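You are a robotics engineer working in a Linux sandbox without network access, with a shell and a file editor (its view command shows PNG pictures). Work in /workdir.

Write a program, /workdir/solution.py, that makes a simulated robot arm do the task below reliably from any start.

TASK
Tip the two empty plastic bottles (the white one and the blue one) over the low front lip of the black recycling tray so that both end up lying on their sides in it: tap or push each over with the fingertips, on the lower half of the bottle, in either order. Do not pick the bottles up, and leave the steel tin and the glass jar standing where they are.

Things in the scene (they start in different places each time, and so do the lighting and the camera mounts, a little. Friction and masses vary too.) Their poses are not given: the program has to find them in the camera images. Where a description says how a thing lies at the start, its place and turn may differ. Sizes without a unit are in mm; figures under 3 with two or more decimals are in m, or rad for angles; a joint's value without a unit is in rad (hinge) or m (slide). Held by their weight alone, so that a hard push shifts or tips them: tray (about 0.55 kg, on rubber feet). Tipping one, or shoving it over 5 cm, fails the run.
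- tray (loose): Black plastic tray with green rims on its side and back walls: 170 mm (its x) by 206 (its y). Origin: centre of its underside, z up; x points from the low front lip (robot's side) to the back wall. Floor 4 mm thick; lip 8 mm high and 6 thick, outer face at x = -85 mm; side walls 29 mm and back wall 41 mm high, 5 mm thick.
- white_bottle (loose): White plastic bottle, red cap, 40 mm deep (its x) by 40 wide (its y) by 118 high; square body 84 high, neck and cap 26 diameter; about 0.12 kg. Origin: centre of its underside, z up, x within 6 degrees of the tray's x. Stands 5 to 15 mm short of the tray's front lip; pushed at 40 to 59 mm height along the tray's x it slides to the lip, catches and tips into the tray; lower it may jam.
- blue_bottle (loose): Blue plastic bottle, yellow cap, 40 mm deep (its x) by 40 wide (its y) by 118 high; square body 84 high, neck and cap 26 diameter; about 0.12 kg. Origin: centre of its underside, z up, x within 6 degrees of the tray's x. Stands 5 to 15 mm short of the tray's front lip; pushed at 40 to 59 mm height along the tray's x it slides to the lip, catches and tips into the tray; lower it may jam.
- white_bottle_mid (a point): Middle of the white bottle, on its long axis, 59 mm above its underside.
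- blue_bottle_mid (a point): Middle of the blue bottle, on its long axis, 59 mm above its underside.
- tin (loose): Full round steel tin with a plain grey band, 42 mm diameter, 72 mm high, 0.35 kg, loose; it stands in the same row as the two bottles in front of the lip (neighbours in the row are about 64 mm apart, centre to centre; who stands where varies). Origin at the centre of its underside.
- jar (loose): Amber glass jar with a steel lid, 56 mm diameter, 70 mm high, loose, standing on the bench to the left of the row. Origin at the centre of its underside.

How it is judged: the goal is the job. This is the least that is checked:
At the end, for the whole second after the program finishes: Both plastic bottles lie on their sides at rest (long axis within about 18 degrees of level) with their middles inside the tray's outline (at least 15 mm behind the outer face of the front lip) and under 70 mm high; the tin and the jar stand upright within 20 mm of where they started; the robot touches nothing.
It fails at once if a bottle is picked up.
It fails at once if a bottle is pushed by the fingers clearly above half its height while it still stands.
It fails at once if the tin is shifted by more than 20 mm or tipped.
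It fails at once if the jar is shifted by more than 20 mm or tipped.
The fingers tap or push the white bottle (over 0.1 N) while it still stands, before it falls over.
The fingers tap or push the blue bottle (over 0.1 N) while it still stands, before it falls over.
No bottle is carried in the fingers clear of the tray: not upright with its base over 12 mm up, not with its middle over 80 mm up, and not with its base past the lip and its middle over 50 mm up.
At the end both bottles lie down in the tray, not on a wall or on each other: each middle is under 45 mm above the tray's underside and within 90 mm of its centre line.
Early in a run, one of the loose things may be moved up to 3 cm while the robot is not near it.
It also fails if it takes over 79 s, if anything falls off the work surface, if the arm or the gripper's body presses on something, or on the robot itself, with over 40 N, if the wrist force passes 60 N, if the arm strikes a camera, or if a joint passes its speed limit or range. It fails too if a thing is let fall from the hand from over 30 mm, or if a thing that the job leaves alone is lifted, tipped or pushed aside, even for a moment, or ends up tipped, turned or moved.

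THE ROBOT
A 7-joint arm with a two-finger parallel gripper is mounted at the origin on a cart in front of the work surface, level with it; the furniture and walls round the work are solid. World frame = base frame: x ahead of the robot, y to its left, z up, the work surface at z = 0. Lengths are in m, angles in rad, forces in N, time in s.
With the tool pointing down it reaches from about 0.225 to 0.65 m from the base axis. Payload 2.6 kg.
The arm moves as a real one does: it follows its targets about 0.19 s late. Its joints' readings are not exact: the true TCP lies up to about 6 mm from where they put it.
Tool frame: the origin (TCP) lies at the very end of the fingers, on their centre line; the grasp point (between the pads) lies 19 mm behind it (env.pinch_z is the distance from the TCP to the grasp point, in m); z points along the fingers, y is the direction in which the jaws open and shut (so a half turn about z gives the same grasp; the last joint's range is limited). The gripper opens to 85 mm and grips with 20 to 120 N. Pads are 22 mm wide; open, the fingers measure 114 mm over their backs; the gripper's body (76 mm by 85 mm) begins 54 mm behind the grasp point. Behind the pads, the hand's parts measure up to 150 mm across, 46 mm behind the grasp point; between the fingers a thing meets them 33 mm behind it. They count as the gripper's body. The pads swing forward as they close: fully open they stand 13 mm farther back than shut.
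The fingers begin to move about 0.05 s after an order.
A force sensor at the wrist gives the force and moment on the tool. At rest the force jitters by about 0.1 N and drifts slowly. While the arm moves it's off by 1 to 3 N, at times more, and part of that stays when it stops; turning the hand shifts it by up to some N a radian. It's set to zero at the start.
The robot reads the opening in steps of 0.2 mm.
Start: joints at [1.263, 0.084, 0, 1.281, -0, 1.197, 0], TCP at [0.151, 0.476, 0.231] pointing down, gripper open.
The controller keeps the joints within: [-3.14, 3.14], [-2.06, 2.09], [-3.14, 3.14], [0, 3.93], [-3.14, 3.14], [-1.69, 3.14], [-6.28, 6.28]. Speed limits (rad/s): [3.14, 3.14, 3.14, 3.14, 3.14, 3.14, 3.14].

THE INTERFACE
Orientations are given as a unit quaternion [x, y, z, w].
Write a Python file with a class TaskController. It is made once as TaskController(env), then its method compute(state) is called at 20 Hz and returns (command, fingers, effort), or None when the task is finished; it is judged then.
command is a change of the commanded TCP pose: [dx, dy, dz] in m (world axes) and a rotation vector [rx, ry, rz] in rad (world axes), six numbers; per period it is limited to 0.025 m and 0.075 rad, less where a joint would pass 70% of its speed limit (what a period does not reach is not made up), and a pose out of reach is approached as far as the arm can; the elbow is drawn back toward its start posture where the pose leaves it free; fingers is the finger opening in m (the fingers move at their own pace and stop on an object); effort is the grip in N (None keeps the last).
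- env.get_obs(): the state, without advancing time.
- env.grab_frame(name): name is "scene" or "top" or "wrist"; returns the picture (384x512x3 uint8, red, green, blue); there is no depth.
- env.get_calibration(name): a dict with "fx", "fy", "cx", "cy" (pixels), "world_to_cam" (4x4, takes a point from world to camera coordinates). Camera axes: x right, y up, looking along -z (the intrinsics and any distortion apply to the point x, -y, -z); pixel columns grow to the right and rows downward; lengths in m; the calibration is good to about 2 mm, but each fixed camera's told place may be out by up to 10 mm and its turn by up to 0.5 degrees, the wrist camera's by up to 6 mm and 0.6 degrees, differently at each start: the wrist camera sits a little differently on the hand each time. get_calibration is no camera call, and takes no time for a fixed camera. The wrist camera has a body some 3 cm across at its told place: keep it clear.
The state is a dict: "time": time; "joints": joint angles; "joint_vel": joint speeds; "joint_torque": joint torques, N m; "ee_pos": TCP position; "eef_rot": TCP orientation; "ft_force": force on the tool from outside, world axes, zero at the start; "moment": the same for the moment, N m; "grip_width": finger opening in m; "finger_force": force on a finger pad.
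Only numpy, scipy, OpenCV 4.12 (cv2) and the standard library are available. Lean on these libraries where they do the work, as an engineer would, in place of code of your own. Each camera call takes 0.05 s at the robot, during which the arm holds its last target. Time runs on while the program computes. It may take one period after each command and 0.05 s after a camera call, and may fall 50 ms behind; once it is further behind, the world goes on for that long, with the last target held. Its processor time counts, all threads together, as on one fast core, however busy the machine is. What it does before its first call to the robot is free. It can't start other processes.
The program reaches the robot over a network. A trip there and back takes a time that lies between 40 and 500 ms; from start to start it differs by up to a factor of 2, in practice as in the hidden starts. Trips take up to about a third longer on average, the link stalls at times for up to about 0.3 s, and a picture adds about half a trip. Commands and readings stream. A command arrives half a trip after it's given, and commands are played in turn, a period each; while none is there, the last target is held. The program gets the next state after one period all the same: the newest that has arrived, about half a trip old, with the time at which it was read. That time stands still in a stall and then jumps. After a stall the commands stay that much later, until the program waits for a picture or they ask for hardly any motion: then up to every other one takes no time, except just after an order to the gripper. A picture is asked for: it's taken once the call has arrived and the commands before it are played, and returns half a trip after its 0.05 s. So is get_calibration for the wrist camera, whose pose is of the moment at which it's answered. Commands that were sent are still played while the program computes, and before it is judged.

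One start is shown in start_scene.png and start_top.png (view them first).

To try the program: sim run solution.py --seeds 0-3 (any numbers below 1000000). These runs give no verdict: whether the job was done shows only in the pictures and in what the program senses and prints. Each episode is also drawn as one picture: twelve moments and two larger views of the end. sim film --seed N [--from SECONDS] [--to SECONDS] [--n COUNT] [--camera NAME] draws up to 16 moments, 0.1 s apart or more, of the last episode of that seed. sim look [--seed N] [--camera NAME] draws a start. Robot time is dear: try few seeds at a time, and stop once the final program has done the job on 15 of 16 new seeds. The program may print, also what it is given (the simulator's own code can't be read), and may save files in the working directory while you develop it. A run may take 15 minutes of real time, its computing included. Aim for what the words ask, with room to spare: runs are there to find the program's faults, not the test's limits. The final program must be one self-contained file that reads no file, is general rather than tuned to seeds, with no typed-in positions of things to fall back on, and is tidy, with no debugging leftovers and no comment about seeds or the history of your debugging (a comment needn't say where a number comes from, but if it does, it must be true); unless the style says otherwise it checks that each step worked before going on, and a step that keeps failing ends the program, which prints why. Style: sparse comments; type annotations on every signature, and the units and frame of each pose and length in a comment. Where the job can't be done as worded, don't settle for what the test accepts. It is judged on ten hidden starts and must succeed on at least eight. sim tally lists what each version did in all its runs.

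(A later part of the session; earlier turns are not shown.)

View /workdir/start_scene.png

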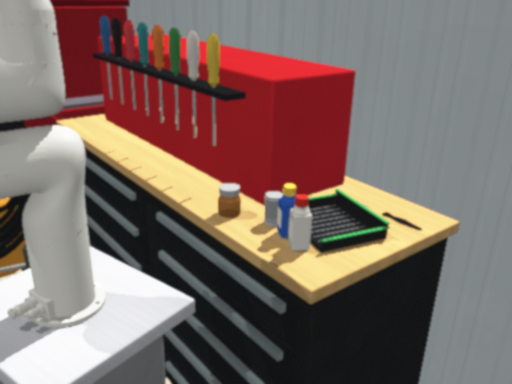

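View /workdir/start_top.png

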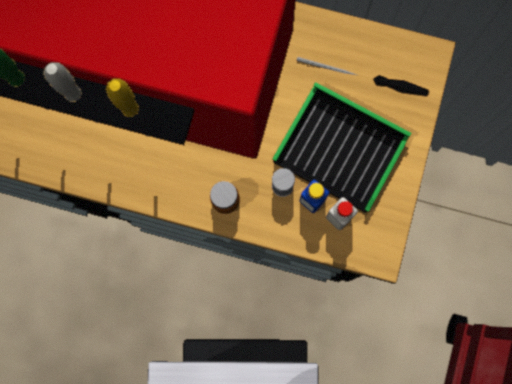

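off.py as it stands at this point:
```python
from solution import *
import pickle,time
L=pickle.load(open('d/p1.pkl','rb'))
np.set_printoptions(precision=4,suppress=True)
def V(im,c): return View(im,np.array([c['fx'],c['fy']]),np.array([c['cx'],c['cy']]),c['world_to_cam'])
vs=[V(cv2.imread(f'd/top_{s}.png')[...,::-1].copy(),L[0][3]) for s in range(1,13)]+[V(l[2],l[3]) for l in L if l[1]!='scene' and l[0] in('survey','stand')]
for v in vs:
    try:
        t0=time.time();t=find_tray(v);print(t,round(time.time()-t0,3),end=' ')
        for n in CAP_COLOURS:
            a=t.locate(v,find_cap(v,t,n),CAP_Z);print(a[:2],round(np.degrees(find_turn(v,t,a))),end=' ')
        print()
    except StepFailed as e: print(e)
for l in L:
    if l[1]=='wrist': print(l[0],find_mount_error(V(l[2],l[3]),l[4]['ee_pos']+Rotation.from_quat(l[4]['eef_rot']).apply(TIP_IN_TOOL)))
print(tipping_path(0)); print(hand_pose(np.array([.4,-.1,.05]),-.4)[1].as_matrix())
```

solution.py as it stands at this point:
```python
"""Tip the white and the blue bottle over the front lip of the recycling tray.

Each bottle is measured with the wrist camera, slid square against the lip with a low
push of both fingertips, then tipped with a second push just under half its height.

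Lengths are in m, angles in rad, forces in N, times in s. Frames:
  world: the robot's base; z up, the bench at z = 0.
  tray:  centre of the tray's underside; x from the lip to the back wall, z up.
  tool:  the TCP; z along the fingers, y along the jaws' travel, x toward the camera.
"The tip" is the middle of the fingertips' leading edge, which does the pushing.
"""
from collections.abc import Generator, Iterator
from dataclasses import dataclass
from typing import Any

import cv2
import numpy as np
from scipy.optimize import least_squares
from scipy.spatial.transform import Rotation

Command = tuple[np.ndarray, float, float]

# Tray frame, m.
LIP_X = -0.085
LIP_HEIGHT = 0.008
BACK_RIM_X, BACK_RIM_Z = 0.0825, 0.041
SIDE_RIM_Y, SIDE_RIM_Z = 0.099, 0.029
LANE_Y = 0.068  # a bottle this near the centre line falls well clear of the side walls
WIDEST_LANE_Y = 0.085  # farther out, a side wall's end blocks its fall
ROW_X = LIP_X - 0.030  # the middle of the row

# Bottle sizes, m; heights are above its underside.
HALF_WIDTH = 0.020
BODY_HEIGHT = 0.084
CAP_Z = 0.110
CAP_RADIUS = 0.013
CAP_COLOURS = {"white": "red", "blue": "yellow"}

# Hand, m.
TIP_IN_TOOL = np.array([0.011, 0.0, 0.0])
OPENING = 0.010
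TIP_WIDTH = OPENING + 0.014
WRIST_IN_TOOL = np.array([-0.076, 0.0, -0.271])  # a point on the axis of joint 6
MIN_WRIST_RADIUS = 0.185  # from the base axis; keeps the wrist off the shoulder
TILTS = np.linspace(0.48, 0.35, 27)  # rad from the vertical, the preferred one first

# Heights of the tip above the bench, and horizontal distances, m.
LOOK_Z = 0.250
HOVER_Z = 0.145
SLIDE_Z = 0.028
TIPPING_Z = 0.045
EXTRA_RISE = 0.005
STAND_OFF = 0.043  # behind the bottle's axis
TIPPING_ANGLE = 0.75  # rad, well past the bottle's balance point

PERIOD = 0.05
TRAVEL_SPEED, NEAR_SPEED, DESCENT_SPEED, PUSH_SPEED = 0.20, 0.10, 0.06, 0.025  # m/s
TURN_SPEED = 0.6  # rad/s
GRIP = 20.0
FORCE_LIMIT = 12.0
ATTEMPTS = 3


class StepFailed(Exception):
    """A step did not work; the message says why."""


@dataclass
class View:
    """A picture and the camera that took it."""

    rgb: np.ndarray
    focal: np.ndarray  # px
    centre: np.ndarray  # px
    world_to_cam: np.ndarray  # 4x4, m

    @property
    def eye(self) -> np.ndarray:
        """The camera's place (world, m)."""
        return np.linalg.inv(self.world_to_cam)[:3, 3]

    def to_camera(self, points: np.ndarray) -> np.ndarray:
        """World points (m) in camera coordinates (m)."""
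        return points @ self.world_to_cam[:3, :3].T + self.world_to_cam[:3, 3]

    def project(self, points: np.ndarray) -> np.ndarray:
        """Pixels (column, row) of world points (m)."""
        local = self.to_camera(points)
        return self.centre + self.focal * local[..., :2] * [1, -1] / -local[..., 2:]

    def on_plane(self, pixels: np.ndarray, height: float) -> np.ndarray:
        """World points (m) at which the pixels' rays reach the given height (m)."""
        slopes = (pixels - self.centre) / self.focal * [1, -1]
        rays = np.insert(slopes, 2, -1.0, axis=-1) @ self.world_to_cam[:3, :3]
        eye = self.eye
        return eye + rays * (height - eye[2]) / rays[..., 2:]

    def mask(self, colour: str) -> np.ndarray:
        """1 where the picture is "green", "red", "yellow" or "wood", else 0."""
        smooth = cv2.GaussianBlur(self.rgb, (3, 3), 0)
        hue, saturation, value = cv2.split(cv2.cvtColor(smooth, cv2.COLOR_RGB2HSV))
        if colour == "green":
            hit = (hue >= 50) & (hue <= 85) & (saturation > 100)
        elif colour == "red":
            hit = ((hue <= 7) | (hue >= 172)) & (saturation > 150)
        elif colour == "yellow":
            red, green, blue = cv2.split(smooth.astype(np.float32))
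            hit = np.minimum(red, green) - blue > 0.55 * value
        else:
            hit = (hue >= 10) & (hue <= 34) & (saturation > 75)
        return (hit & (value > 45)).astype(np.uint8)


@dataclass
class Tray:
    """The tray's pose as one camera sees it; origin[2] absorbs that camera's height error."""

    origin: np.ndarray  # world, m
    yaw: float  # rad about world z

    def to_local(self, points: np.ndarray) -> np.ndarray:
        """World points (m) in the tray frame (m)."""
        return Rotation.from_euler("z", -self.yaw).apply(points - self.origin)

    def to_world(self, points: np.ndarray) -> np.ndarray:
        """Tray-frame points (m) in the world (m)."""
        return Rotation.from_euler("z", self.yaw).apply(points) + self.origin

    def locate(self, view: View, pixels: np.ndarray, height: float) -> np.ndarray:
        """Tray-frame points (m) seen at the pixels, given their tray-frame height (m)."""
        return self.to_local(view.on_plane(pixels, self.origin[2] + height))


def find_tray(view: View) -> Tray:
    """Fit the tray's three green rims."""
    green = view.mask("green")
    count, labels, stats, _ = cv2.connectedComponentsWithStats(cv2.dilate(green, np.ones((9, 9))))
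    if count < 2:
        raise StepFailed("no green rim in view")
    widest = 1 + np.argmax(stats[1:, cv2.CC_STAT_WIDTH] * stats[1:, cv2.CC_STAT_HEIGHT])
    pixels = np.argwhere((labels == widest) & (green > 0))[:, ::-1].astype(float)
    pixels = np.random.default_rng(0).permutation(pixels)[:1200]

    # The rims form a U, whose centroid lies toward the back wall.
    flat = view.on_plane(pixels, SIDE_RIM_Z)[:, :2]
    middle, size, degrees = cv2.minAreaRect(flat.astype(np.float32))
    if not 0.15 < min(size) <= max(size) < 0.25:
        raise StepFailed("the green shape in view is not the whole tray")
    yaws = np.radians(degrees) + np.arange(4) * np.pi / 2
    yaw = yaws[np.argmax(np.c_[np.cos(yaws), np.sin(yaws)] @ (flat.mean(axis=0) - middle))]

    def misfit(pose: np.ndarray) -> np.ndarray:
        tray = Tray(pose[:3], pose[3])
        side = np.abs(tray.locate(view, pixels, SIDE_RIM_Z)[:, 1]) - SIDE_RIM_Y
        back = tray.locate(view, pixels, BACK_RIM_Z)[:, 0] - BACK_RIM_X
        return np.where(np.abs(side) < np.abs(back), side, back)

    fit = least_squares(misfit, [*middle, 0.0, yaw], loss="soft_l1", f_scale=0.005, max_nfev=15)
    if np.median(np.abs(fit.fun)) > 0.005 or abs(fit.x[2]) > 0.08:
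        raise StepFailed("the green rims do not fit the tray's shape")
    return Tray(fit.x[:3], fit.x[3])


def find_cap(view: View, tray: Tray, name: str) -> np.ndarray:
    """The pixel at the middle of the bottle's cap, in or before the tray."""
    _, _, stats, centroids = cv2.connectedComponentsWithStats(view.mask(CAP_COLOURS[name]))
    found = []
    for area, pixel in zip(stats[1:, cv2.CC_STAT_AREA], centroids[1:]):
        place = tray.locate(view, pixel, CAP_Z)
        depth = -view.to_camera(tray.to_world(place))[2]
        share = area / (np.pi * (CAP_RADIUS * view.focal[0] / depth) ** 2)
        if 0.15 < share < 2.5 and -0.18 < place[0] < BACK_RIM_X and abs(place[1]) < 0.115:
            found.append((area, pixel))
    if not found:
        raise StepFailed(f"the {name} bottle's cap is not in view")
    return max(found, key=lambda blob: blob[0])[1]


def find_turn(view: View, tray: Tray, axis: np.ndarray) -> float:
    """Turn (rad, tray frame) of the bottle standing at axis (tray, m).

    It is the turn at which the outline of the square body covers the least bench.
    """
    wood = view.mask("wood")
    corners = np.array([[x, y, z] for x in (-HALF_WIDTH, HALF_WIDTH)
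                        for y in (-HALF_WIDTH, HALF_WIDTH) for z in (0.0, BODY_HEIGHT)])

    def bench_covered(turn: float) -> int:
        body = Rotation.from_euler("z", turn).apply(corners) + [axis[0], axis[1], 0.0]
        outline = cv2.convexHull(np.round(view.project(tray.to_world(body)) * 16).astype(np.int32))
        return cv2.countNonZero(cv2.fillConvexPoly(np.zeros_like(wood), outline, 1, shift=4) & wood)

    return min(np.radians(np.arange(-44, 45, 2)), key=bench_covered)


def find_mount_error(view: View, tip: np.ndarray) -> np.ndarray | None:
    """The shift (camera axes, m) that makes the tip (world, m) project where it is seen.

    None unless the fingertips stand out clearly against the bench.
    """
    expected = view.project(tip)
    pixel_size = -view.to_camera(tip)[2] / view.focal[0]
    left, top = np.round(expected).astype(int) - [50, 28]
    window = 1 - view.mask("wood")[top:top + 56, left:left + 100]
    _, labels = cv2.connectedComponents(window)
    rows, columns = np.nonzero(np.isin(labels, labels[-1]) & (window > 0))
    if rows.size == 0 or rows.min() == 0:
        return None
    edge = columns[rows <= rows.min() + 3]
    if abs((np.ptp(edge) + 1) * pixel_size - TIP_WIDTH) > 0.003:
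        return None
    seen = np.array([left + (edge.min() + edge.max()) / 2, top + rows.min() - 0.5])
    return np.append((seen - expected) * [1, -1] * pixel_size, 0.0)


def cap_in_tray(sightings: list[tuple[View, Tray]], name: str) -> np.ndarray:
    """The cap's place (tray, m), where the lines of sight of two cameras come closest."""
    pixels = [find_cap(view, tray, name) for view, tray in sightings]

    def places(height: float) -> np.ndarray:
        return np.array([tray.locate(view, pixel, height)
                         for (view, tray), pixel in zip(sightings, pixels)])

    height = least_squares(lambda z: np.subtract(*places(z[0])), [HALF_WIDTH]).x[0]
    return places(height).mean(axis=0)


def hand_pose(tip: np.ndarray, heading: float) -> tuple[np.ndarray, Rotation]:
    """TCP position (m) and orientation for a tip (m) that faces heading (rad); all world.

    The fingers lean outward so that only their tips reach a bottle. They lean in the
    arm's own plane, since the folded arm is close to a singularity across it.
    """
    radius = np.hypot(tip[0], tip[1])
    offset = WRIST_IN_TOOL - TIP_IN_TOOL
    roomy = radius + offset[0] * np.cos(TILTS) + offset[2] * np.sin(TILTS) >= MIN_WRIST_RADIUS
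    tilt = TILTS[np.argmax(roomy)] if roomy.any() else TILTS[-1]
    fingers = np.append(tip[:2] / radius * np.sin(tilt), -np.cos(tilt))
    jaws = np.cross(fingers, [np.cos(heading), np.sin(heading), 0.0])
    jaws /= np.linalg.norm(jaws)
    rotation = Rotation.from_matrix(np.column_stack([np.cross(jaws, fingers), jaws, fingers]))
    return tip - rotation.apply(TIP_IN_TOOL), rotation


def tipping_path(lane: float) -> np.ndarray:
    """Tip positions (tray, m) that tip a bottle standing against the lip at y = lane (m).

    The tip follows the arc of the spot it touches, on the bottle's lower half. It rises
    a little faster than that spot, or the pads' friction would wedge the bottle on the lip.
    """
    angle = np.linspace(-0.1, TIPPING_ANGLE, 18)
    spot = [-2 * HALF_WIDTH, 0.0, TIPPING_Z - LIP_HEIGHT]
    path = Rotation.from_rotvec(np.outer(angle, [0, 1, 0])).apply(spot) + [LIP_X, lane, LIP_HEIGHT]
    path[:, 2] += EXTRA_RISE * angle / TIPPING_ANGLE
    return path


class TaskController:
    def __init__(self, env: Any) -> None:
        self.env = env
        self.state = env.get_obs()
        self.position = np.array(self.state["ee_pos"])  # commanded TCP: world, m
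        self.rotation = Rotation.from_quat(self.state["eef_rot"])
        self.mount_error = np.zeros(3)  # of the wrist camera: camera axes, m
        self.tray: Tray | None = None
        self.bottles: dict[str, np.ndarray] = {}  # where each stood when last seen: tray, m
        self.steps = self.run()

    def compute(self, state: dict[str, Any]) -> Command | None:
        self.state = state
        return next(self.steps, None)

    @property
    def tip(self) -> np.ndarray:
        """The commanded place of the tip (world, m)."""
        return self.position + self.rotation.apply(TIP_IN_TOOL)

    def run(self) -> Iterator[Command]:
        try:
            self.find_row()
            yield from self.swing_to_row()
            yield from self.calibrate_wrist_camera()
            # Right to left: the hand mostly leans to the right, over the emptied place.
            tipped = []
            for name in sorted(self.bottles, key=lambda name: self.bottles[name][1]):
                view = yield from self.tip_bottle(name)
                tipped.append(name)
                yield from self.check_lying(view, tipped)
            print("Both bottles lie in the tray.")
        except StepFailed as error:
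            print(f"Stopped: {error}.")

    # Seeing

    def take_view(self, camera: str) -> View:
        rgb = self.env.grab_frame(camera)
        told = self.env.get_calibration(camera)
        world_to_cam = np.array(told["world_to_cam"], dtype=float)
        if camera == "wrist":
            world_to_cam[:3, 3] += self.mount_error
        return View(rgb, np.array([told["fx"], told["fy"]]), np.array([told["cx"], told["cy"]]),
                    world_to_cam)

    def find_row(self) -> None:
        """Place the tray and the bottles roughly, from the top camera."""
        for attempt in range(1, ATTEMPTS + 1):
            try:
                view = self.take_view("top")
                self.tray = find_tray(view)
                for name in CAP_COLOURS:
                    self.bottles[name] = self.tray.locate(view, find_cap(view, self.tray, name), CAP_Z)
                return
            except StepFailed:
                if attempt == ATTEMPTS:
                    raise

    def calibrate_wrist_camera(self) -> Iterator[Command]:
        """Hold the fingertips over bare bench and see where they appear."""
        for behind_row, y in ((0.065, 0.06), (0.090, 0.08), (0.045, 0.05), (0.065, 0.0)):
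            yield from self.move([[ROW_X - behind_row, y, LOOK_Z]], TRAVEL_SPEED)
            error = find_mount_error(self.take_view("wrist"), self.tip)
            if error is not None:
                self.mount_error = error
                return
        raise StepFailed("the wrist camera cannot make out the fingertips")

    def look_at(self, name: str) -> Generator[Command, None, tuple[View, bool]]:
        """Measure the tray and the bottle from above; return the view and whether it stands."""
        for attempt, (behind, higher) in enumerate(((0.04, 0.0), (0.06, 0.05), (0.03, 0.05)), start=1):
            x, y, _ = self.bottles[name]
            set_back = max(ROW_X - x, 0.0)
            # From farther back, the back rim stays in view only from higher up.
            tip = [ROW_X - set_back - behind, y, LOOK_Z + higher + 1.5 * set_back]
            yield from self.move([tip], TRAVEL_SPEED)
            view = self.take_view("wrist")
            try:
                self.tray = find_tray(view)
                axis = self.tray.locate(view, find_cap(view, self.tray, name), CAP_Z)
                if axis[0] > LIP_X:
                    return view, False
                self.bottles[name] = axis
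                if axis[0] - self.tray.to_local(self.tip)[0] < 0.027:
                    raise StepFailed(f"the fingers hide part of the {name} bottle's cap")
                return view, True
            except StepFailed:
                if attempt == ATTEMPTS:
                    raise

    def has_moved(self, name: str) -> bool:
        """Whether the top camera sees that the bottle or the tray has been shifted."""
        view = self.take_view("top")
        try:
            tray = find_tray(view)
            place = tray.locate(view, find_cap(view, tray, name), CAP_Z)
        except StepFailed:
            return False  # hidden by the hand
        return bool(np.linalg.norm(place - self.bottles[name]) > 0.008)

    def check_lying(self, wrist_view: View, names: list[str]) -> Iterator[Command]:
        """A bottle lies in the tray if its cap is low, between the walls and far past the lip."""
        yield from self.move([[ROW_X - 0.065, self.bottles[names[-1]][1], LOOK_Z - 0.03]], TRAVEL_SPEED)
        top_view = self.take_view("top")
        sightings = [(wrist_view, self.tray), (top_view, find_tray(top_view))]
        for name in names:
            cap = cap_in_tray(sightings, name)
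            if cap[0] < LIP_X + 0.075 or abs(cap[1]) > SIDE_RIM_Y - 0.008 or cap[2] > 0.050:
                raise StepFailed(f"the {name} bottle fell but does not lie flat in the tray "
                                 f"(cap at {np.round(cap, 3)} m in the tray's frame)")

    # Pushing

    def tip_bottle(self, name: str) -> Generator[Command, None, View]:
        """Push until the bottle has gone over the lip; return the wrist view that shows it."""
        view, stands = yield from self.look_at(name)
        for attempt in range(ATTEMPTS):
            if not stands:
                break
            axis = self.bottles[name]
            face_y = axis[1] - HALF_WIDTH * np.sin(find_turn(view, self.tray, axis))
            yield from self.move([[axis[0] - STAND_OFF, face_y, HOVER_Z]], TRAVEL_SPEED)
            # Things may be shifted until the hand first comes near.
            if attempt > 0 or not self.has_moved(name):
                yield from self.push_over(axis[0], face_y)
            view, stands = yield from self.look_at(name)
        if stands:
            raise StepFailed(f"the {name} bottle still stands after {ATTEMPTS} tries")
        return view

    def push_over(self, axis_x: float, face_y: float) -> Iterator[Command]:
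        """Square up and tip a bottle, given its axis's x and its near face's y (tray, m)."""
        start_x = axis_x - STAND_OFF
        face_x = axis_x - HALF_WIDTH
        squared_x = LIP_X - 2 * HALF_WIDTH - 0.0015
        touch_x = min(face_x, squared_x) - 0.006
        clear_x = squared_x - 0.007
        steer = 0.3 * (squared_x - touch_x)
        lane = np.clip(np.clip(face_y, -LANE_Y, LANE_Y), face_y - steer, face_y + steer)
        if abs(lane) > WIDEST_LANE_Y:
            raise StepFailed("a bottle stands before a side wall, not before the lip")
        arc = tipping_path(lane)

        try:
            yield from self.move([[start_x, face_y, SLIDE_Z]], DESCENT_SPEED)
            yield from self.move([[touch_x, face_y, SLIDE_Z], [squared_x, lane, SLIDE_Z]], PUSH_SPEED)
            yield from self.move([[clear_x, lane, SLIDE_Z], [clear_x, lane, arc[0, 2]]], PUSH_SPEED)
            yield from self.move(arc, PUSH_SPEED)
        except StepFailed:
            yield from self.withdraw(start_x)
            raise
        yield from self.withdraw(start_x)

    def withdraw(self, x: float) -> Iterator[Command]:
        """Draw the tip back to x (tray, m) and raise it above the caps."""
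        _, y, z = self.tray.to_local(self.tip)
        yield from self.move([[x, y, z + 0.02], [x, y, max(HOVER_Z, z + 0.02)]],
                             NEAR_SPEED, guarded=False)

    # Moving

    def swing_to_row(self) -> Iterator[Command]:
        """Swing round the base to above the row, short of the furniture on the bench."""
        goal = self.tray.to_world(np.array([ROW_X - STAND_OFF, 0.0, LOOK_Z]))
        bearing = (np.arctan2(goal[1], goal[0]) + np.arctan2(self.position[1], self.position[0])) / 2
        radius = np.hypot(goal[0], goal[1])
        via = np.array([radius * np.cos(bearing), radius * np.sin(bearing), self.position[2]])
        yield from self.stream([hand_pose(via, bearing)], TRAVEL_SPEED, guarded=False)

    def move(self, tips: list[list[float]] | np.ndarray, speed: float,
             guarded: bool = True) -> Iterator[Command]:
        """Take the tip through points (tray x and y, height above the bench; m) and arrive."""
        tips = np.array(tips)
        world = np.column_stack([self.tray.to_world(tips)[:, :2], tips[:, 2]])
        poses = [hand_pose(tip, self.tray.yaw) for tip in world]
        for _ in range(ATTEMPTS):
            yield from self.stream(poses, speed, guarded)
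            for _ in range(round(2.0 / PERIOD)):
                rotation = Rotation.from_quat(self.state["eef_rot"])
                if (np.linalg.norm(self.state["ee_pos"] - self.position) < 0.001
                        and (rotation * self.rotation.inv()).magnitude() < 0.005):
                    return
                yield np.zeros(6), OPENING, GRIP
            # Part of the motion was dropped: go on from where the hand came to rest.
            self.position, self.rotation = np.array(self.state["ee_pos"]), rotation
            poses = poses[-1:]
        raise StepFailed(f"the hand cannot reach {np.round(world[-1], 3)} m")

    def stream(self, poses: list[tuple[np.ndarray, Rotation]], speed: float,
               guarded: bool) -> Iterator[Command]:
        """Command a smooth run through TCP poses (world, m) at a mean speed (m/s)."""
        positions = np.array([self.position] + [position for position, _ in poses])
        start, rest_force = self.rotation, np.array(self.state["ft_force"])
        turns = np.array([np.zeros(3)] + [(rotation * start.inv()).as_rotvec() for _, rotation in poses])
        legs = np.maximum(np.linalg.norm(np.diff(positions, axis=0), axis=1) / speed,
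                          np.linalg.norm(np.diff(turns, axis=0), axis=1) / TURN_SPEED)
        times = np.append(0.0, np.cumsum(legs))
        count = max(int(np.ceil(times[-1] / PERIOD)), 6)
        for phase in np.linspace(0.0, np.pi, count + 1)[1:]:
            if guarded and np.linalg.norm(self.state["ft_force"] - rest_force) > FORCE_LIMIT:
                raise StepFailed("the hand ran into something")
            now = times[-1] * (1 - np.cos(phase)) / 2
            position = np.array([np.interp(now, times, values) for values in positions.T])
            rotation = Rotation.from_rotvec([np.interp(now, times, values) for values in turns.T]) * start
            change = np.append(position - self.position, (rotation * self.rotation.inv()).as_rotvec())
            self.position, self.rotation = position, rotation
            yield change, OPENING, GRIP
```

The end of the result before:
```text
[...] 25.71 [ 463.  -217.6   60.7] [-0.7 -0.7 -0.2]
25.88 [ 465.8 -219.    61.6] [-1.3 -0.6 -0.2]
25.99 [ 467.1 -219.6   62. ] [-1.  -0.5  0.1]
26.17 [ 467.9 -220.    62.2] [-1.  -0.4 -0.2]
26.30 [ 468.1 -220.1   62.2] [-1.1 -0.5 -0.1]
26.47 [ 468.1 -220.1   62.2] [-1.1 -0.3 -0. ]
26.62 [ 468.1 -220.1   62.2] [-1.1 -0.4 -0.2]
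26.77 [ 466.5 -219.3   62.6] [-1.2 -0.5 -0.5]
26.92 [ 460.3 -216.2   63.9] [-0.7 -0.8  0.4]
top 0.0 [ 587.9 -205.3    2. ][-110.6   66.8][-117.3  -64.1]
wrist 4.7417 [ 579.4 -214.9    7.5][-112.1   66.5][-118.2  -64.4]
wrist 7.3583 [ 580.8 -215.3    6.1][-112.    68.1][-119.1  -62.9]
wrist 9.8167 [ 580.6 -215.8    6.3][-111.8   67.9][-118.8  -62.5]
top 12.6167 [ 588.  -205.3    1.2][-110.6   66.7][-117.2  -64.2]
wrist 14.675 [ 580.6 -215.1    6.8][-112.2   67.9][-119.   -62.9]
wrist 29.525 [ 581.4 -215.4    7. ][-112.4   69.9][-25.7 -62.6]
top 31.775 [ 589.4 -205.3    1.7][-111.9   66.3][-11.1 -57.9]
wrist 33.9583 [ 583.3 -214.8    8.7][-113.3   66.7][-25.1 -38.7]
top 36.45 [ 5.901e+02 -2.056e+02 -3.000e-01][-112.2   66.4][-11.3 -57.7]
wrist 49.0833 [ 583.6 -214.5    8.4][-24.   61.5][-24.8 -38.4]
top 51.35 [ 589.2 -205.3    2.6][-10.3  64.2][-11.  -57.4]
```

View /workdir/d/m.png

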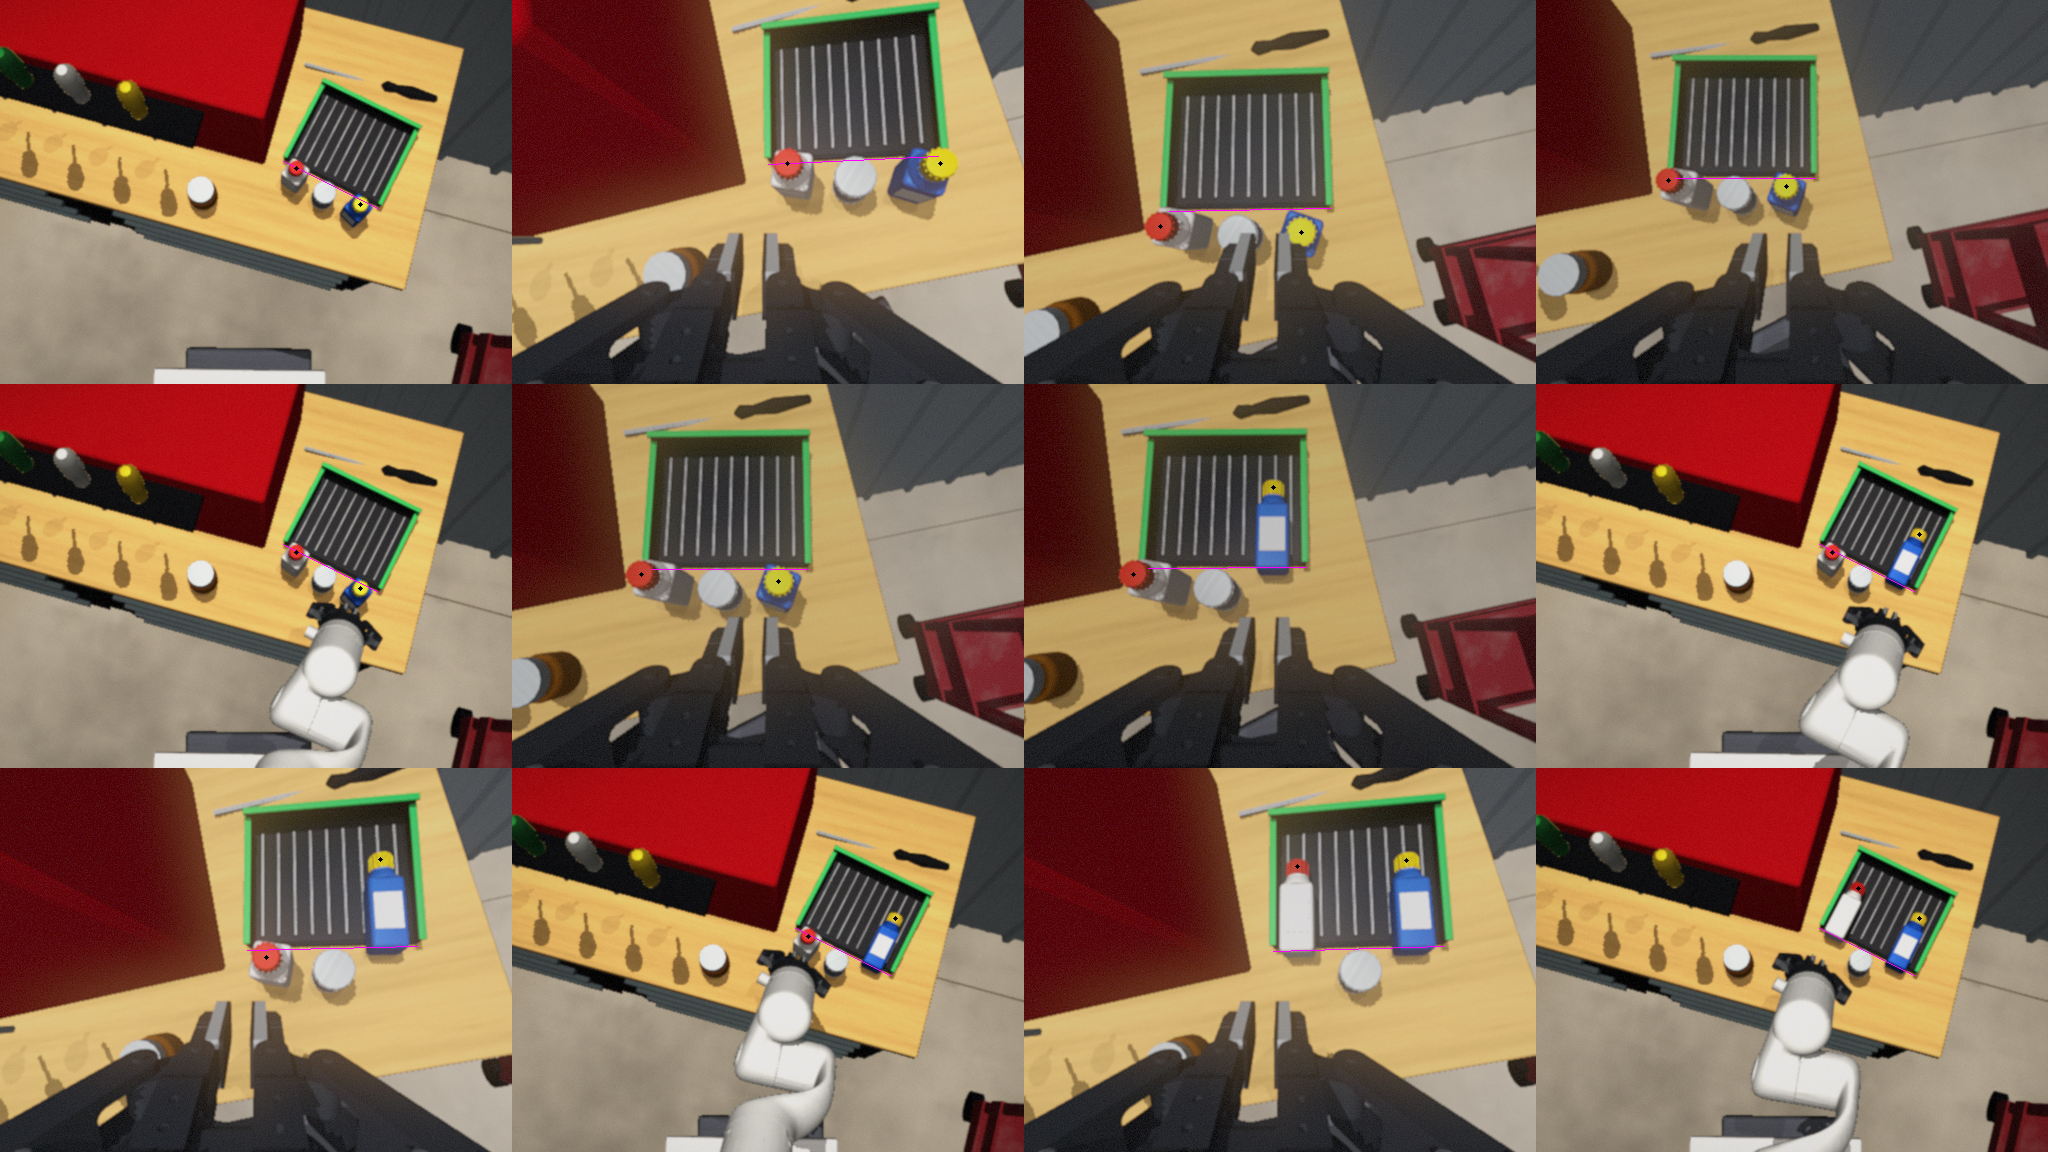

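```bash
cd /workdir; cat > col.py <<'E'
import pickle,glob
from solution import *
for fn in sorted(glob.glob('d/run_*.pkl')):
    L,tr=pickle.load(open(fn,'rb'))
    for cam in ('wrist','top'):
      rows=[]
      for l in L:
        if l[0]!=cam: continue
        v=View(*l[2:6])
        try:
            T=find_tray(v);r,y=[find_cap(v,T,n).round().astype(int) for n in CAP_COLOURS]
        except StepFailed: continue
        s=cv2.GaussianBlur(v.rgb,(3,3),0);h=cv2.cvtColor(s,cv2.COLOR_RGB2HSV);f=s.astype(float);m=(np.minimum(f[...,0],f[...,1])-f[...,2])/(h[...,2]+1e-3)
        P=lambda a,p:np.median(a[p[1]-2:p[1]+3,p[0]-2:p[0]+3])
        w=(v.mask('wood')>0)&(cv2.dilate(v.mask('yellow'),np.ones((7,7)))==0)
        rows.append([P(h[...,1],r),P(m,y)*100,np.median(m[w])*100,np.percentile(m[w],99.5)*100,np.median(h[...,1][v.mask('green')>0]),np.median(h[...,1][w]),np.percentile(h[...,0][w],.5)])
      print(fn[-12:],cam,'redS,yel,wood,wood99,greenS,woodS,woodH',np.min(rows,0).round(),np.max(rows,0).round())
E
python3 col.py; python3 - <<'E'
import cv2,numpy as np
for s in range(1,13):
    im=cv2.GaussianBlur(cv2.imread(f'/workdir/d/top_{s}.png'),(3,3),0)[120:290,240:430];h=cv2.cvtColor(im,cv2.COLOR_BGR2HSV);f=im.astype(float)
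    m=(np.minimum(f[...,2],f[...,1])-f[...,0])/(h[...,2]+1e-3);w=(h[...,0]>10)&(h[...,0]<34)&(h[...,1]>75)&(h[...,2]>45)
    print(s,np.percentile(m[w],[50,95,98]).round(2),np.sort(m[w])[-60].round(2))
E
```

```text
746.4203.pkl wrist redS,yel,wood,wood99,greenS,woodS,woodH [167.  70.  30.  36. 128. 114.  10.] [196.  76.  32.  45. 138. 123.  11.]
746.4203.pkl top redS,yel,wood,wood99,greenS,woodS,woodH [200.  69.  37.  42. 166. 141.  13.] [221.  73.  37.  42. 167. 144.  13.]
746.4204.pkl wrist redS,yel,wood,wood99,greenS,woodS,woodH [194.  76.  33.  43. 172. 127.  13.] [231.  90.  34.  44. 179. 132.  14.]
746.4204.pkl top redS,yel,wood,wood99,greenS,woodS,woodH [201.  68.  35.  40. 157. 145.  13.] [223.  73.  35.  41. 158. 146.  13.]
1 [0.37 0.38 0.46] 0.73
2 [0.36 0.37 0.47] 0.72
3 [0.35 0.36 0.43] 0.62
4 [0.4  0.41 0.44] 0.75
5 [0.4  0.42 0.45] 0.69
6 [0.37 0.4  0.43] 0.65
7 [0.36 0.38 0.46] 0.74
8 [0.41 0.43 0.47] 0.71
9 [0.37 0.39 0.4 ] 0.73
10 [0.35 0.36 0.45] 0.68
11 [0.35 0.36 0.42] 0.74
12 [0.36 0.38 0.43] 0.71
```

```bash
cd /workdir; sed -i 's/(saturation > 100)/(saturation > 80)/; s/(saturation > 150)/(saturation > 115)/; s/> 0.55 \* value/> 0.53 * value/' solution.py; python3 off.py | head -13 | cut -c1-170; sed -n '1,62p;215,420p' solution.py
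```

```text
Tray(origin=array([ 0.5372, -0.191 , -0.0078]), yaw=np.float64(5.844848403177602)) 0.031 [-0.1148  0.0632] 0 [-0.114  0.001] -12 
Tray(origin=array([ 0.4883, -0.219 , -0.0292]), yaw=np.float64(5.72759538598264)) 0.019 [-0.1124 -0.0623] -22 [-0.1112  0.0021] -14 
Tray(origin=array([ 0.5149, -0.2132, -0.023 ]), yaw=np.float64(5.78627617244265)) 0.02 [-0.1127  0.002 ] -6 [-0.1097 -0.0652] -16 
Tray(origin=array([ 0.4871, -0.2133, -0.0152]), yaw=np.float64(5.726624623775737)) 0.022 [-0.1091  0.0645] -10 [-0.1109  0.0032] -12 
Tray(origin=array([ 0.4904, -0.2038, -0.0414]), yaw=np.float64(5.743927211568555)) 0.021 [-0.1143 -0.0596] -20 [-0.1146  0.0657] -16 
Tray(origin=array([ 0.525 , -0.1907, -0.0311]), yaw=np.float64(5.721426929215606)) 0.019 [-0.1095 -0.0653] -8 [-0.1165  0.0041] -14 
Tray(origin=array([ 0.5103, -0.19  , -0.0054]), yaw=np.float64(5.734431297653183)) 0.016 [-0.1136 -0.0024] -6 [-0.1084 -0.0662] -20 
Tray(origin=array([ 0.4978, -0.2031, -0.0334]), yaw=np.float64(5.831312577981689)) 0.018 [-0.1122 -0.0639] -24 [-0.1115 -0.0015] -20 
Tray(origin=array([ 0.5544, -0.2258, -0.0356]), yaw=np.float64(5.792188253075131)) 0.018 [-0.1075  0.0694] -6 [-0.1141 -0.0619] -18 
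Tray(origin=array([ 0.4972, -0.1905, -0.0411]), yaw=np.float64(5.731811424204904)) 0.019 [-0.1102 -0.0618] -16 [-0.109   0.0013] -8 
Tray(origin=array([ 0.5114, -0.2252, -0.0109]), yaw=np.float64(5.684155370998004)) 0.012 [-0.1059  0.0009] -12 [-0.1109  0.069 ] -4 
Tray(origin=array([ 0.479 , -0.2065, -0.0431]), yaw=np.float64(5.682607470886689)) 0.02 [-0.1126  0.0636] -18 [-0.1146 -0.0008] -18 
Tray(origin=array([ 0.5403, -0.1999,  0.0033]), yaw=np.float64(5.8581330367586615)) 0.018 [-0.112   0.0638] -24 [-0.1118  0.0027] -18 
"""Tip the white and the blue bottle over the front lip of the recycling tray.

Each bottle is measured with the wrist camera, slid square against the lip with a low
push of both fingertips, then tipped with a second push just under half its height.

Lengths are in m, angles in rad, forces in N, times in s. Frames:
  world: the robot's base; z up, the bench at z = 0.
  tray:  centre of the tray's underside; x from the lip to the back wall, z up.
  tool:  the TCP; z along the fingers, y along the jaws' travel, x toward the camera.
"The tip" is the middle of the fingertips' leading edge, which does the pushing.
"""
from collections.abc import Generator, Iterator
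from dataclasses import dataclass
from typing import Any

import cv2
import numpy as np
from scipy.optimize import least_squares
from scipy.spatial.transform import Rotation

Command = tuple[np.ndarray, float, float]

# Tray frame, m.
LIP_X = -0.085
LIP_HEIGHT = 0.008
BACK_RIM_X, BACK_RIM_Z = 0.0825, 0.041
SIDE_RIM_Y, SIDE_RIM_Z = 0.099, 0.029
LANE_Y = 0.068  # a bottle this near the centre line falls well clear of the side walls
WIDEST_LANE_Y = 0.085  # farther out, a side wall's end blocks its fall
ROW_X = LIP_X - 0.030  # the middle of the row

# Bottle sizes, m; heights are above its underside.
HALF_WIDTH = 0.020
BODY_HEIGHT = 0.084
CAP_Z = 0.110
CAP_RADIUS = 0.013
CAP_COLOURS = {"white": "red", "blue": "yellow"}

# Hand, m.
TIP_IN_TOOL = np.array([0.011, 0.0, 0.0])
OPENING = 0.010
TIP_WIDTH = OPENING + 0.014
WRIST_IN_TOOL = np.array([-0.076, 0.0, -0.271])  # a point on the axis of joint 6
MIN_WRIST_RADIUS = 0.185  # from the base axis; keeps the wrist off the shoulder
TILTS = np.linspace(0.48, 0.35, 27)  # rad from the vertical, the preferred one first

# Heights of the tip above the bench, and horizontal distances, m.
LOOK_Z = 0.250
HOVER_Z = 0.145
SLIDE_Z = 0.028
TIPPING_Z = 0.045
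EXTRA_RISE = 0.005
STAND_OFF = 0.043  # behind the bottle's axis
TIPPING_ANGLE = 0.75  # rad, well past the bottle's balance point

PERIOD = 0.05
TRAVEL_SPEED, NEAR_SPEED, DESCENT_SPEED, PUSH_SPEED = 0.20, 0.10, 0.06, 0.025  # m/s
TURN_SPEED = 0.6  # rad/s
GRIP = 20.0
FORCE_LIMIT = 12.0
ATTEMPTS = 3


def cap_in_tray(sightings: list[tuple[View, Tray]], name: str) -> np.ndarray:
    """The cap's place (tray, m), where the lines of sight of two cameras come closest."""
    pixels = [find_cap(view, tray, name) for view, tray in sightings]

    def places(height: float) -> np.ndarray:
        return np.array([tray.locate(view, pixel, height)
                         for (view, tray), pixel in zip(sightings, pixels)])

    height = least_squares(lambda z: np.subtract(*places(z[0])), [HALF_WIDTH]).x[0]
    return places(height).mean(axis=0)


def hand_pose(tip: np.ndarray, heading: float) -> tuple[np.ndarray, Rotation]:
    """TCP position (m) and orientation for a tip (m) that faces heading (rad); all world.

    The fingers lean outward so that only their tips reach a bottle. They lean in the
    arm's own plane, since the folded arm is close to a singularity across it.
    """
    radius = np.hypot(tip[0], tip[1])
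    offset = WRIST_IN_TOOL - TIP_IN_TOOL
    roomy = radius + offset[0] * np.cos(TILTS) + offset[2] * np.sin(TILTS) >= MIN_WRIST_RADIUS
    tilt = TILTS[np.argmax(roomy)] if roomy.any() else TILTS[-1]
    fingers = np.append(tip[:2] / radius * np.sin(tilt), -np.cos(tilt))
    jaws = np.cross(fingers, [np.cos(heading), np.sin(heading), 0.0])
    jaws /= np.linalg.norm(jaws)
    rotation = Rotation.from_matrix(np.column_stack([np.cross(jaws, fingers), jaws, fingers]))
    return tip - rotation.apply(TIP_IN_TOOL), rotation


def tipping_path(lane: float) -> np.ndarray:
    """Tip positions (tray, m) that tip a bottle standing against the lip at y = lane (m).

    The tip follows the arc of the spot it touches, on the bottle's lower half. It rises
    a little faster than that spot, or the pads' friction would wedge the bottle on the lip.
    """
    angle = np.linspace(-0.1, TIPPING_ANGLE, 18)
    spot = [-2 * HALF_WIDTH, 0.0, TIPPING_Z - LIP_HEIGHT]
    path = Rotation.from_rotvec(np.outer(angle, [0, 1, 0])).apply(spot) + [LIP_X, lane, LIP_HEIGHT]
    path[:, 2] += EXTRA_RISE * angle / TIPPING_ANGLE
    return path


class TaskController:
    def __init__(self, env: Any) -> None:
        self.env = env
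        self.state = env.get_obs()
        self.position = np.array(self.state["ee_pos"])  # commanded TCP: world, m
        self.rotation = Rotation.from_quat(self.state["eef_rot"])
        self.mount_error = np.zeros(3)  # of the wrist camera: camera axes, m
        self.tray: Tray | None = None
        self.bottles: dict[str, np.ndarray] = {}  # where each stood when last seen: tray, m
        self.steps = self.run()

    def compute(self, state: dict[str, Any]) -> Command | None:
        self.state = state
        return next(self.steps, None)

    @property
    def tip(self) -> np.ndarray:
        """The commanded place of the tip (world, m)."""
        return self.position + self.rotation.apply(TIP_IN_TOOL)

    def run(self) -> Iterator[Command]:
        try:
            self.find_row()
            yield from self.swing_to_row()
            yield from self.calibrate_wrist_camera()
            # Right to left: the hand mostly leans to the right, over the emptied place.
            tipped = []
            for name in sorted(self.bottles, key=lambda name: self.bottles[name][1]):
                view = yield from self.tip_bottle(name)
                tipped.append(name)
                yield from self.check_lying(view, tipped)
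            print("Both bottles lie in the tray.")
        except StepFailed as error:
            print(f"Stopped: {error}.")

    # Seeing

    def take_view(self, camera: str) -> View:
        rgb = self.env.grab_frame(camera)
        told = self.env.get_calibration(camera)
        world_to_cam = np.array(told["world_to_cam"], dtype=float)
        if camera == "wrist":
            world_to_cam[:3, 3] += self.mount_error
        return View(rgb, np.array([told["fx"], told["fy"]]), np.array([told["cx"], told["cy"]]),
                    world_to_cam)

    def find_row(self) -> None:
        """Place the tray and the bottles roughly, from the top camera."""
        for attempt in range(1, ATTEMPTS + 1):
            try:
                view = self.take_view("top")
                self.tray = find_tray(view)
                for name in CAP_COLOURS:
                    self.bottles[name] = self.tray.locate(view, find_cap(view, self.tray, name), CAP_Z)
                return
            except StepFailed:
                if attempt == ATTEMPTS:
                    raise

    def calibrate_wrist_camera(self) -> Iterator[Command]:
        """Hold the fingertips over bare bench and see where they appear."""
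        for behind_row, y in ((0.065, 0.06), (0.090, 0.08), (0.045, 0.05), (0.065, 0.0)):
            yield from self.move([[ROW_X - behind_row, y, LOOK_Z]], TRAVEL_SPEED)
            error = find_mount_error(self.take_view("wrist"), self.tip)
            if error is not None:
                self.mount_error = error
                return
        raise StepFailed("the wrist camera cannot make out the fingertips")

    def look_at(self, name: str) -> Generator[Command, None, tuple[View, bool]]:
        """Measure the tray and the bottle from above; return the view and whether it stands."""
        for attempt, (behind, higher) in enumerate(((0.04, 0.0), (0.06, 0.05), (0.03, 0.05)), start=1):
            x, y, _ = self.bottles[name]
            set_back = max(ROW_X - x, 0.0)
            # From farther back, the back rim stays in view only from higher up.
            tip = [ROW_X - set_back - behind, y, LOOK_Z + higher + 1.5 * set_back]
            yield from self.move([tip], TRAVEL_SPEED)
            view = self.take_view("wrist")
            try:
                self.tray = find_tray(view)
                axis = self.tray.locate(view, find_cap(view, self.tray, name), CAP_Z)
                if axis[0] > LIP_X:
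                    return view, False
                self.bottles[name] = axis
                if axis[0] - self.tray.to_local(self.tip)[0] < 0.027:
                    raise StepFailed(f"the fingers hide part of the {name} bottle's cap")
                return view, True
            except StepFailed:
                if attempt == ATTEMPTS:
                    raise

    def has_moved(self, name: str) -> bool:
        """Whether the top camera sees that the bottle or the tray has been shifted."""
        view = self.take_view("top")
        try:
            tray = find_tray(view)
            place = tray.locate(view, find_cap(view, tray, name), CAP_Z)
        except StepFailed:
            return False  # hidden by the hand
        return bool(np.linalg.norm(place - self.bottles[name]) > 0.008)

    def check_lying(self, wrist_view: View, names: list[str]) -> Iterator[Command]:
        """A bottle lies in the tray if its cap is low, between the walls and far past the lip."""
        yield from self.move([[ROW_X - 0.065, self.bottles[names[-1]][1], LOOK_Z - 0.03]], TRAVEL_SPEED)
        top_view = self.take_view("top")
        sightings = [(wrist_view, self.tray), (top_view, find_tray(top_view))]
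        for name in names:
            cap = cap_in_tray(sightings, name)
            if cap[0] < LIP_X + 0.075 or abs(cap[1]) > SIDE_RIM_Y - 0.008 or cap[2] > 0.050:
                raise StepFailed(f"the {name} bottle fell but does not lie flat in the tray "
                                 f"(cap at {np.round(cap, 3)} m in the tray's frame)")

    # Pushing

    def tip_bottle(self, name: str) -> Generator[Command, None, View]:
        """Push until the bottle has gone over the lip; return the wrist view that shows it."""
        view, stands = yield from self.look_at(name)
        for attempt in range(ATTEMPTS):
            if not stands:
                break
            axis = self.bottles[name]
            face_y = axis[1] - HALF_WIDTH * np.sin(find_turn(view, self.tray, axis))
            yield from self.move([[axis[0] - STAND_OFF, face_y, HOVER_Z]], TRAVEL_SPEED)
            # Things may be shifted until the hand first comes near.
            if attempt > 0 or not self.has_moved(name):
                yield from self.push_over(axis[0], face_y)
            view, stands = yield from self.look_at(name)
        if stands:
            raise StepFailed(f"the {name} bottle still stands after {ATTEMPTS} tries")
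        return view

    def push_over(self, axis_x: float, face_y: float) -> Iterator[Command]:
        """Square up and tip a bottle, given its axis's x and its near face's y (tray, m)."""
        start_x = axis_x - STAND_OFF
        face_x = axis_x - HALF_WIDTH
        squared_x = LIP_X - 2 * HALF_WIDTH - 0.0015
        touch_x = min(face_x, squared_x) - 0.006
        clear_x = squared_x - 0.007
        steer = 0.3 * (squared_x - touch_x)
        lane = np.clip(np.clip(face_y, -LANE_Y, LANE_Y), face_y - steer, face_y + steer)
        if abs(lane) > WIDEST_LANE_Y:
            raise StepFailed("a bottle stands before a side wall, not before the lip")
        arc = tipping_path(lane)

        try:
            yield from self.move([[start_x, face_y, SLIDE_Z]], DESCENT_SPEED)
            yield from self.move([[touch_x, face_y, SLIDE_Z], [squared_x, lane, SLIDE_Z]], PUSH_SPEED)
            yield from self.move([[clear_x, lane, SLIDE_Z], [clear_x, lane, arc[0, 2]]], PUSH_SPEED)
            yield from self.move(arc, PUSH_SPEED)
        except StepFailed:
            yield from self.withdraw(start_x)
            raise
        yield from self.withdraw(start_x)

    def withdraw(self, x: float) -> Iterator[Command]:
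        """Draw the tip back to x (tray, m) and raise it above the caps."""
        _, y, z = self.tray.to_local(self.tip)
        yield from self.move([[x, y, z + 0.02], [x, y, max(HOVER_Z, z + 0.02)]],
                             NEAR_SPEED, guarded=False)

    # Moving

    def swing_to_row(self) -> Iterator[Command]:
```

```bash
cd /workdir; python3 - <<'E'
s=open('solution.py').read()
def rep(a,b):
    global s
    assert a in s,a
    s=s.replace(a,b)
rep("a second push just under half its height","a second push on its lower half")
rep('''see where they appear."""''','''see where they appear (places: tray, m)."""''')
rep('''        for attempt, (behind, higher) in enumerate(((0.04, 0.0), (0.06, 0.05), (0.03, 0.05)), start=1):
''','''        offsets = ((0.04, 0.0), (0.06, 0.05), (0.03, 0.05))  # tray, m
        for attempt, (behind, higher) in enumerate(offsets, start=1):
''')
rep('''                if attempt == ATTEMPTS:
                    raise

    def has_moved''','''                if attempt == len(offsets):
                    raise

    def has_moved''')
rep("Command = tuple[np.ndarray, float, float]","Command = tuple[np.ndarray, float, float]  # TCP change (world: m, rad), opening (m), grip (N)")
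open('solution.py','w').write(s)
E
sim run solution.py --seeds 100-107 | grep -v drawn;  sim run solution.py --seeds 108-115 | grep -v drawn
```

```text
seed 100: ran (50.61 s)
  peaks (forces smoothed over 0.04 s; joint_speed as a share of its limit): {'wrist_N': 1.93, 'joint_speed': 0.68}
  printed:
    Both bottles lie in the tray.
seed 101: ran (45.84 s)
  peaks (forces smoothed over 0.04 s; joint_speed as a share of its limit): {'wrist_N': 1.11, 'joint_speed': 0.58}
  printed:
    Both bottles lie in the tray.
seed 102: ran (44.33 s)
  peaks (forces smoothed over 0.04 s; joint_speed as a share of its limit): {'wrist_N': 1.85, 'joint_speed': 0.46}
  printed:
    Both bottles lie in the tray.
seed 103: ran (54.62 s)
  peaks (forces smoothed over 0.04 s; joint_speed as a share of its limit): {'wrist_N': 1.14, 'joint_speed': 0.64}
  printed:
    Both bottles lie in the tray.
seed 104: ran (47.47 s)
  peaks (forces smoothed over 0.04 s; joint_speed as a share of its limit): {'wrist_N': 1.12, 'joint_speed': 0.63}
  printed:
    Both bottles lie in the tray.
seed 105: ran (52.38 s)
  peaks (forces smoothed over 0.04 s; joint_speed as a share of its limit): {'wrist_N': 1.13, 'joint_speed': 0.63}
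  printed:
    Both bottles lie in the tray.
seed 106: ran (44.53 s)
  peaks (forces smoothed over 0.04 s; joint_speed as a share of its limit): {'wrist_N': 1.11, 'joint_speed': 0.3}
  printed:
    Both bottles lie in the tray.
seed 107: ran (48.98 s)
  peaks (forces smoothed over 0.04 s; joint_speed as a share of its limit): {'wrist_N': 1.14, 'joint_speed': 0.62}
  printed:
    Both bottles lie in the tray.
8 run
seed 108: ran (46.68 s)
  peaks (forces smoothed over 0.04 s; joint_speed as a share of its limit): {'wrist_N': 1.12, 'joint_speed': 0.56}
  printed:
    Both bottles lie in the tray.
seed 109: ran (46.8 s)
  peaks (forces smoothed over 0.04 s; joint_speed as a share of its limit): {'wrist_N': 1.21, 'joint_speed': 0.5}
  printed:
    Both bottles lie in the tray.
seed 110: ran (46.33 s)
  peaks (forces smoothed over 0.04 s; joint_speed as a share of its limit): {'wrist_N': 1.74, 'joint_speed': 0.32}
  printed:
    Both bottles lie in the tray.
seed 111: ran (40.31 s)
  peaks (forces smoothed over 0.04 s; joint_speed as a share of its limit): {'wrist_N': 1.14, 'joint_speed': 0.31}
  printed:
    Both bottles lie in the tray.
seed 112: ran (46.5 s)
  peaks (forces smoothed over 0.04 s; joint_speed as a share of its limit): {'wrist_N': 1.11, 'joint_speed': 0.53}
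  printed:
    Both bottles lie in the tray.
seed 113: ran (45.81 s)
  peaks (forces smoothed over 0.04 s; joint_speed as a share of its limit): {'wrist_N': 1.4, 'joint_speed': 0.48}
  printed:
    Both bottles lie in the tray.
seed 114: ran (47.84 s)
  peaks (forces smoothed over 0.04 s; joint_speed as a share of its limit): {'wrist_N': 1.56, 'joint_speed': 0.4}
  printed:
    Both bottles lie in the tray.
seed 115: ran (53.8 s)
  peaks (forces smoothed over 0.04 s; joint_speed as a share of its limit): {'wrist_N': 4.67, 'joint_speed': 0.36}
  printed:
    Both bottles lie in the tray.
8 run
```

```bash
cd /workdir; for s in $(seq 100 115); do p=$(sim film --seed $s --n 2 --camera top | awk '{print $NF}'); cp $p d/f_$s.png; done; python3 - <<'E'
import cv2,numpy as np
o=[]
for s in range(100,116):
    im=cv2.imread(f'/workdir/d/f_{s}.png');o.append(im)
print(im.shape)
h,w=im.shape[:2]
o=[cv2.resize(i,(500,int(500*h/w))) for i in o]
cv2.imwrite('/workdir/d/m.png',np.vstack([np.hstack(o[i:i+4]) for i in range(0,16,4)]))
E
sim tally
```

View /workdir/d/m.png

```text
(450, 1200, 3)
version 1, probe0.py: 1 runs, on seeds 1; peak wrist force 0 N, highest fall 0 mm, largest shift of a thing to be left alone 0 mm
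version 2, probe1.py: 1 runs, on seeds 1; peak wrist force 8 N, highest fall 0 mm, largest shift of a thing to be left alone 0 mm
version 3, probe1.py: 1 runs, on seeds 1; peak wrist force 0 N, highest fall 0 mm, largest shift of a thing to be left alone 0 mm
version 4, dev.py: 2 runs, on seeds 1-2; peak wrist force 19 N, highest fall 1 mm, largest shift of a thing to be left alone 0 mm
version 5, dev.py: 4 runs, on seeds 1-4; peak wrist force 3 N, highest fall 1 mm, largest shift of a thing to be left alone 0 mm
version 6, dev.py: 8 runs, on seeds 5-12; peak wrist force 4 N, highest fall 2 mm, largest shift of a thing to be left alone 0 mm
version 7, dev.py: 2 runs, on seeds 9-10; peak wrist force 4 N, highest fall 2 mm, largest shift of a thing to be left alone 0 mm
version 8, solution.py as it stands: 16 runs, on seeds 100-115; peak wrist force 5 N, highest fall 2 mm, largest shift of a thing to be left alone 0 mm
```

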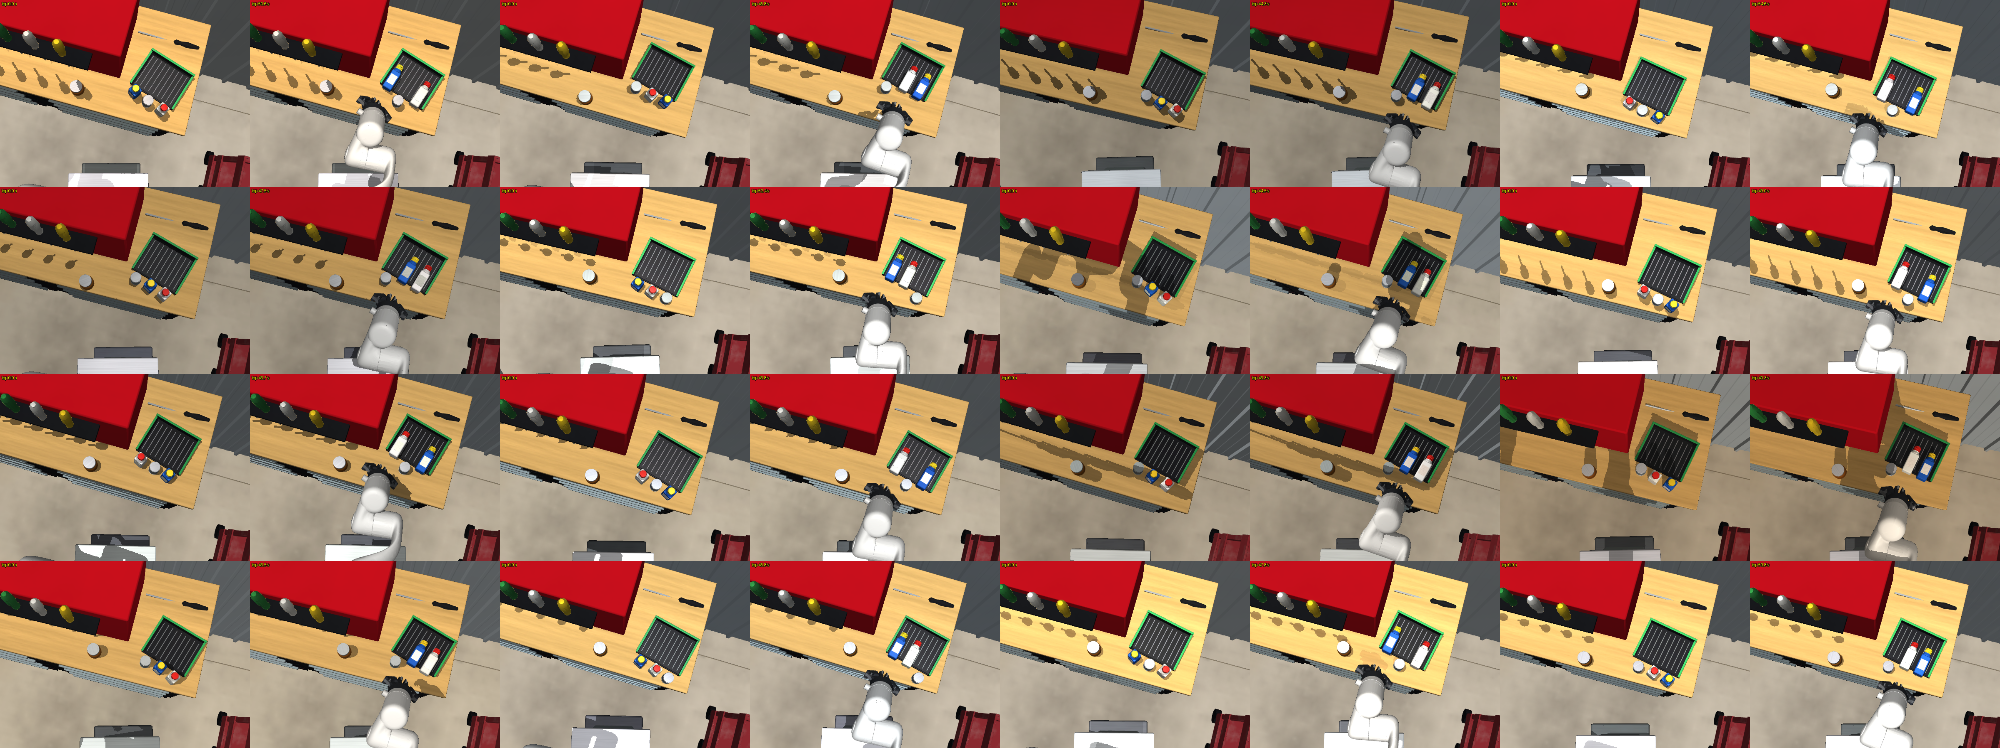

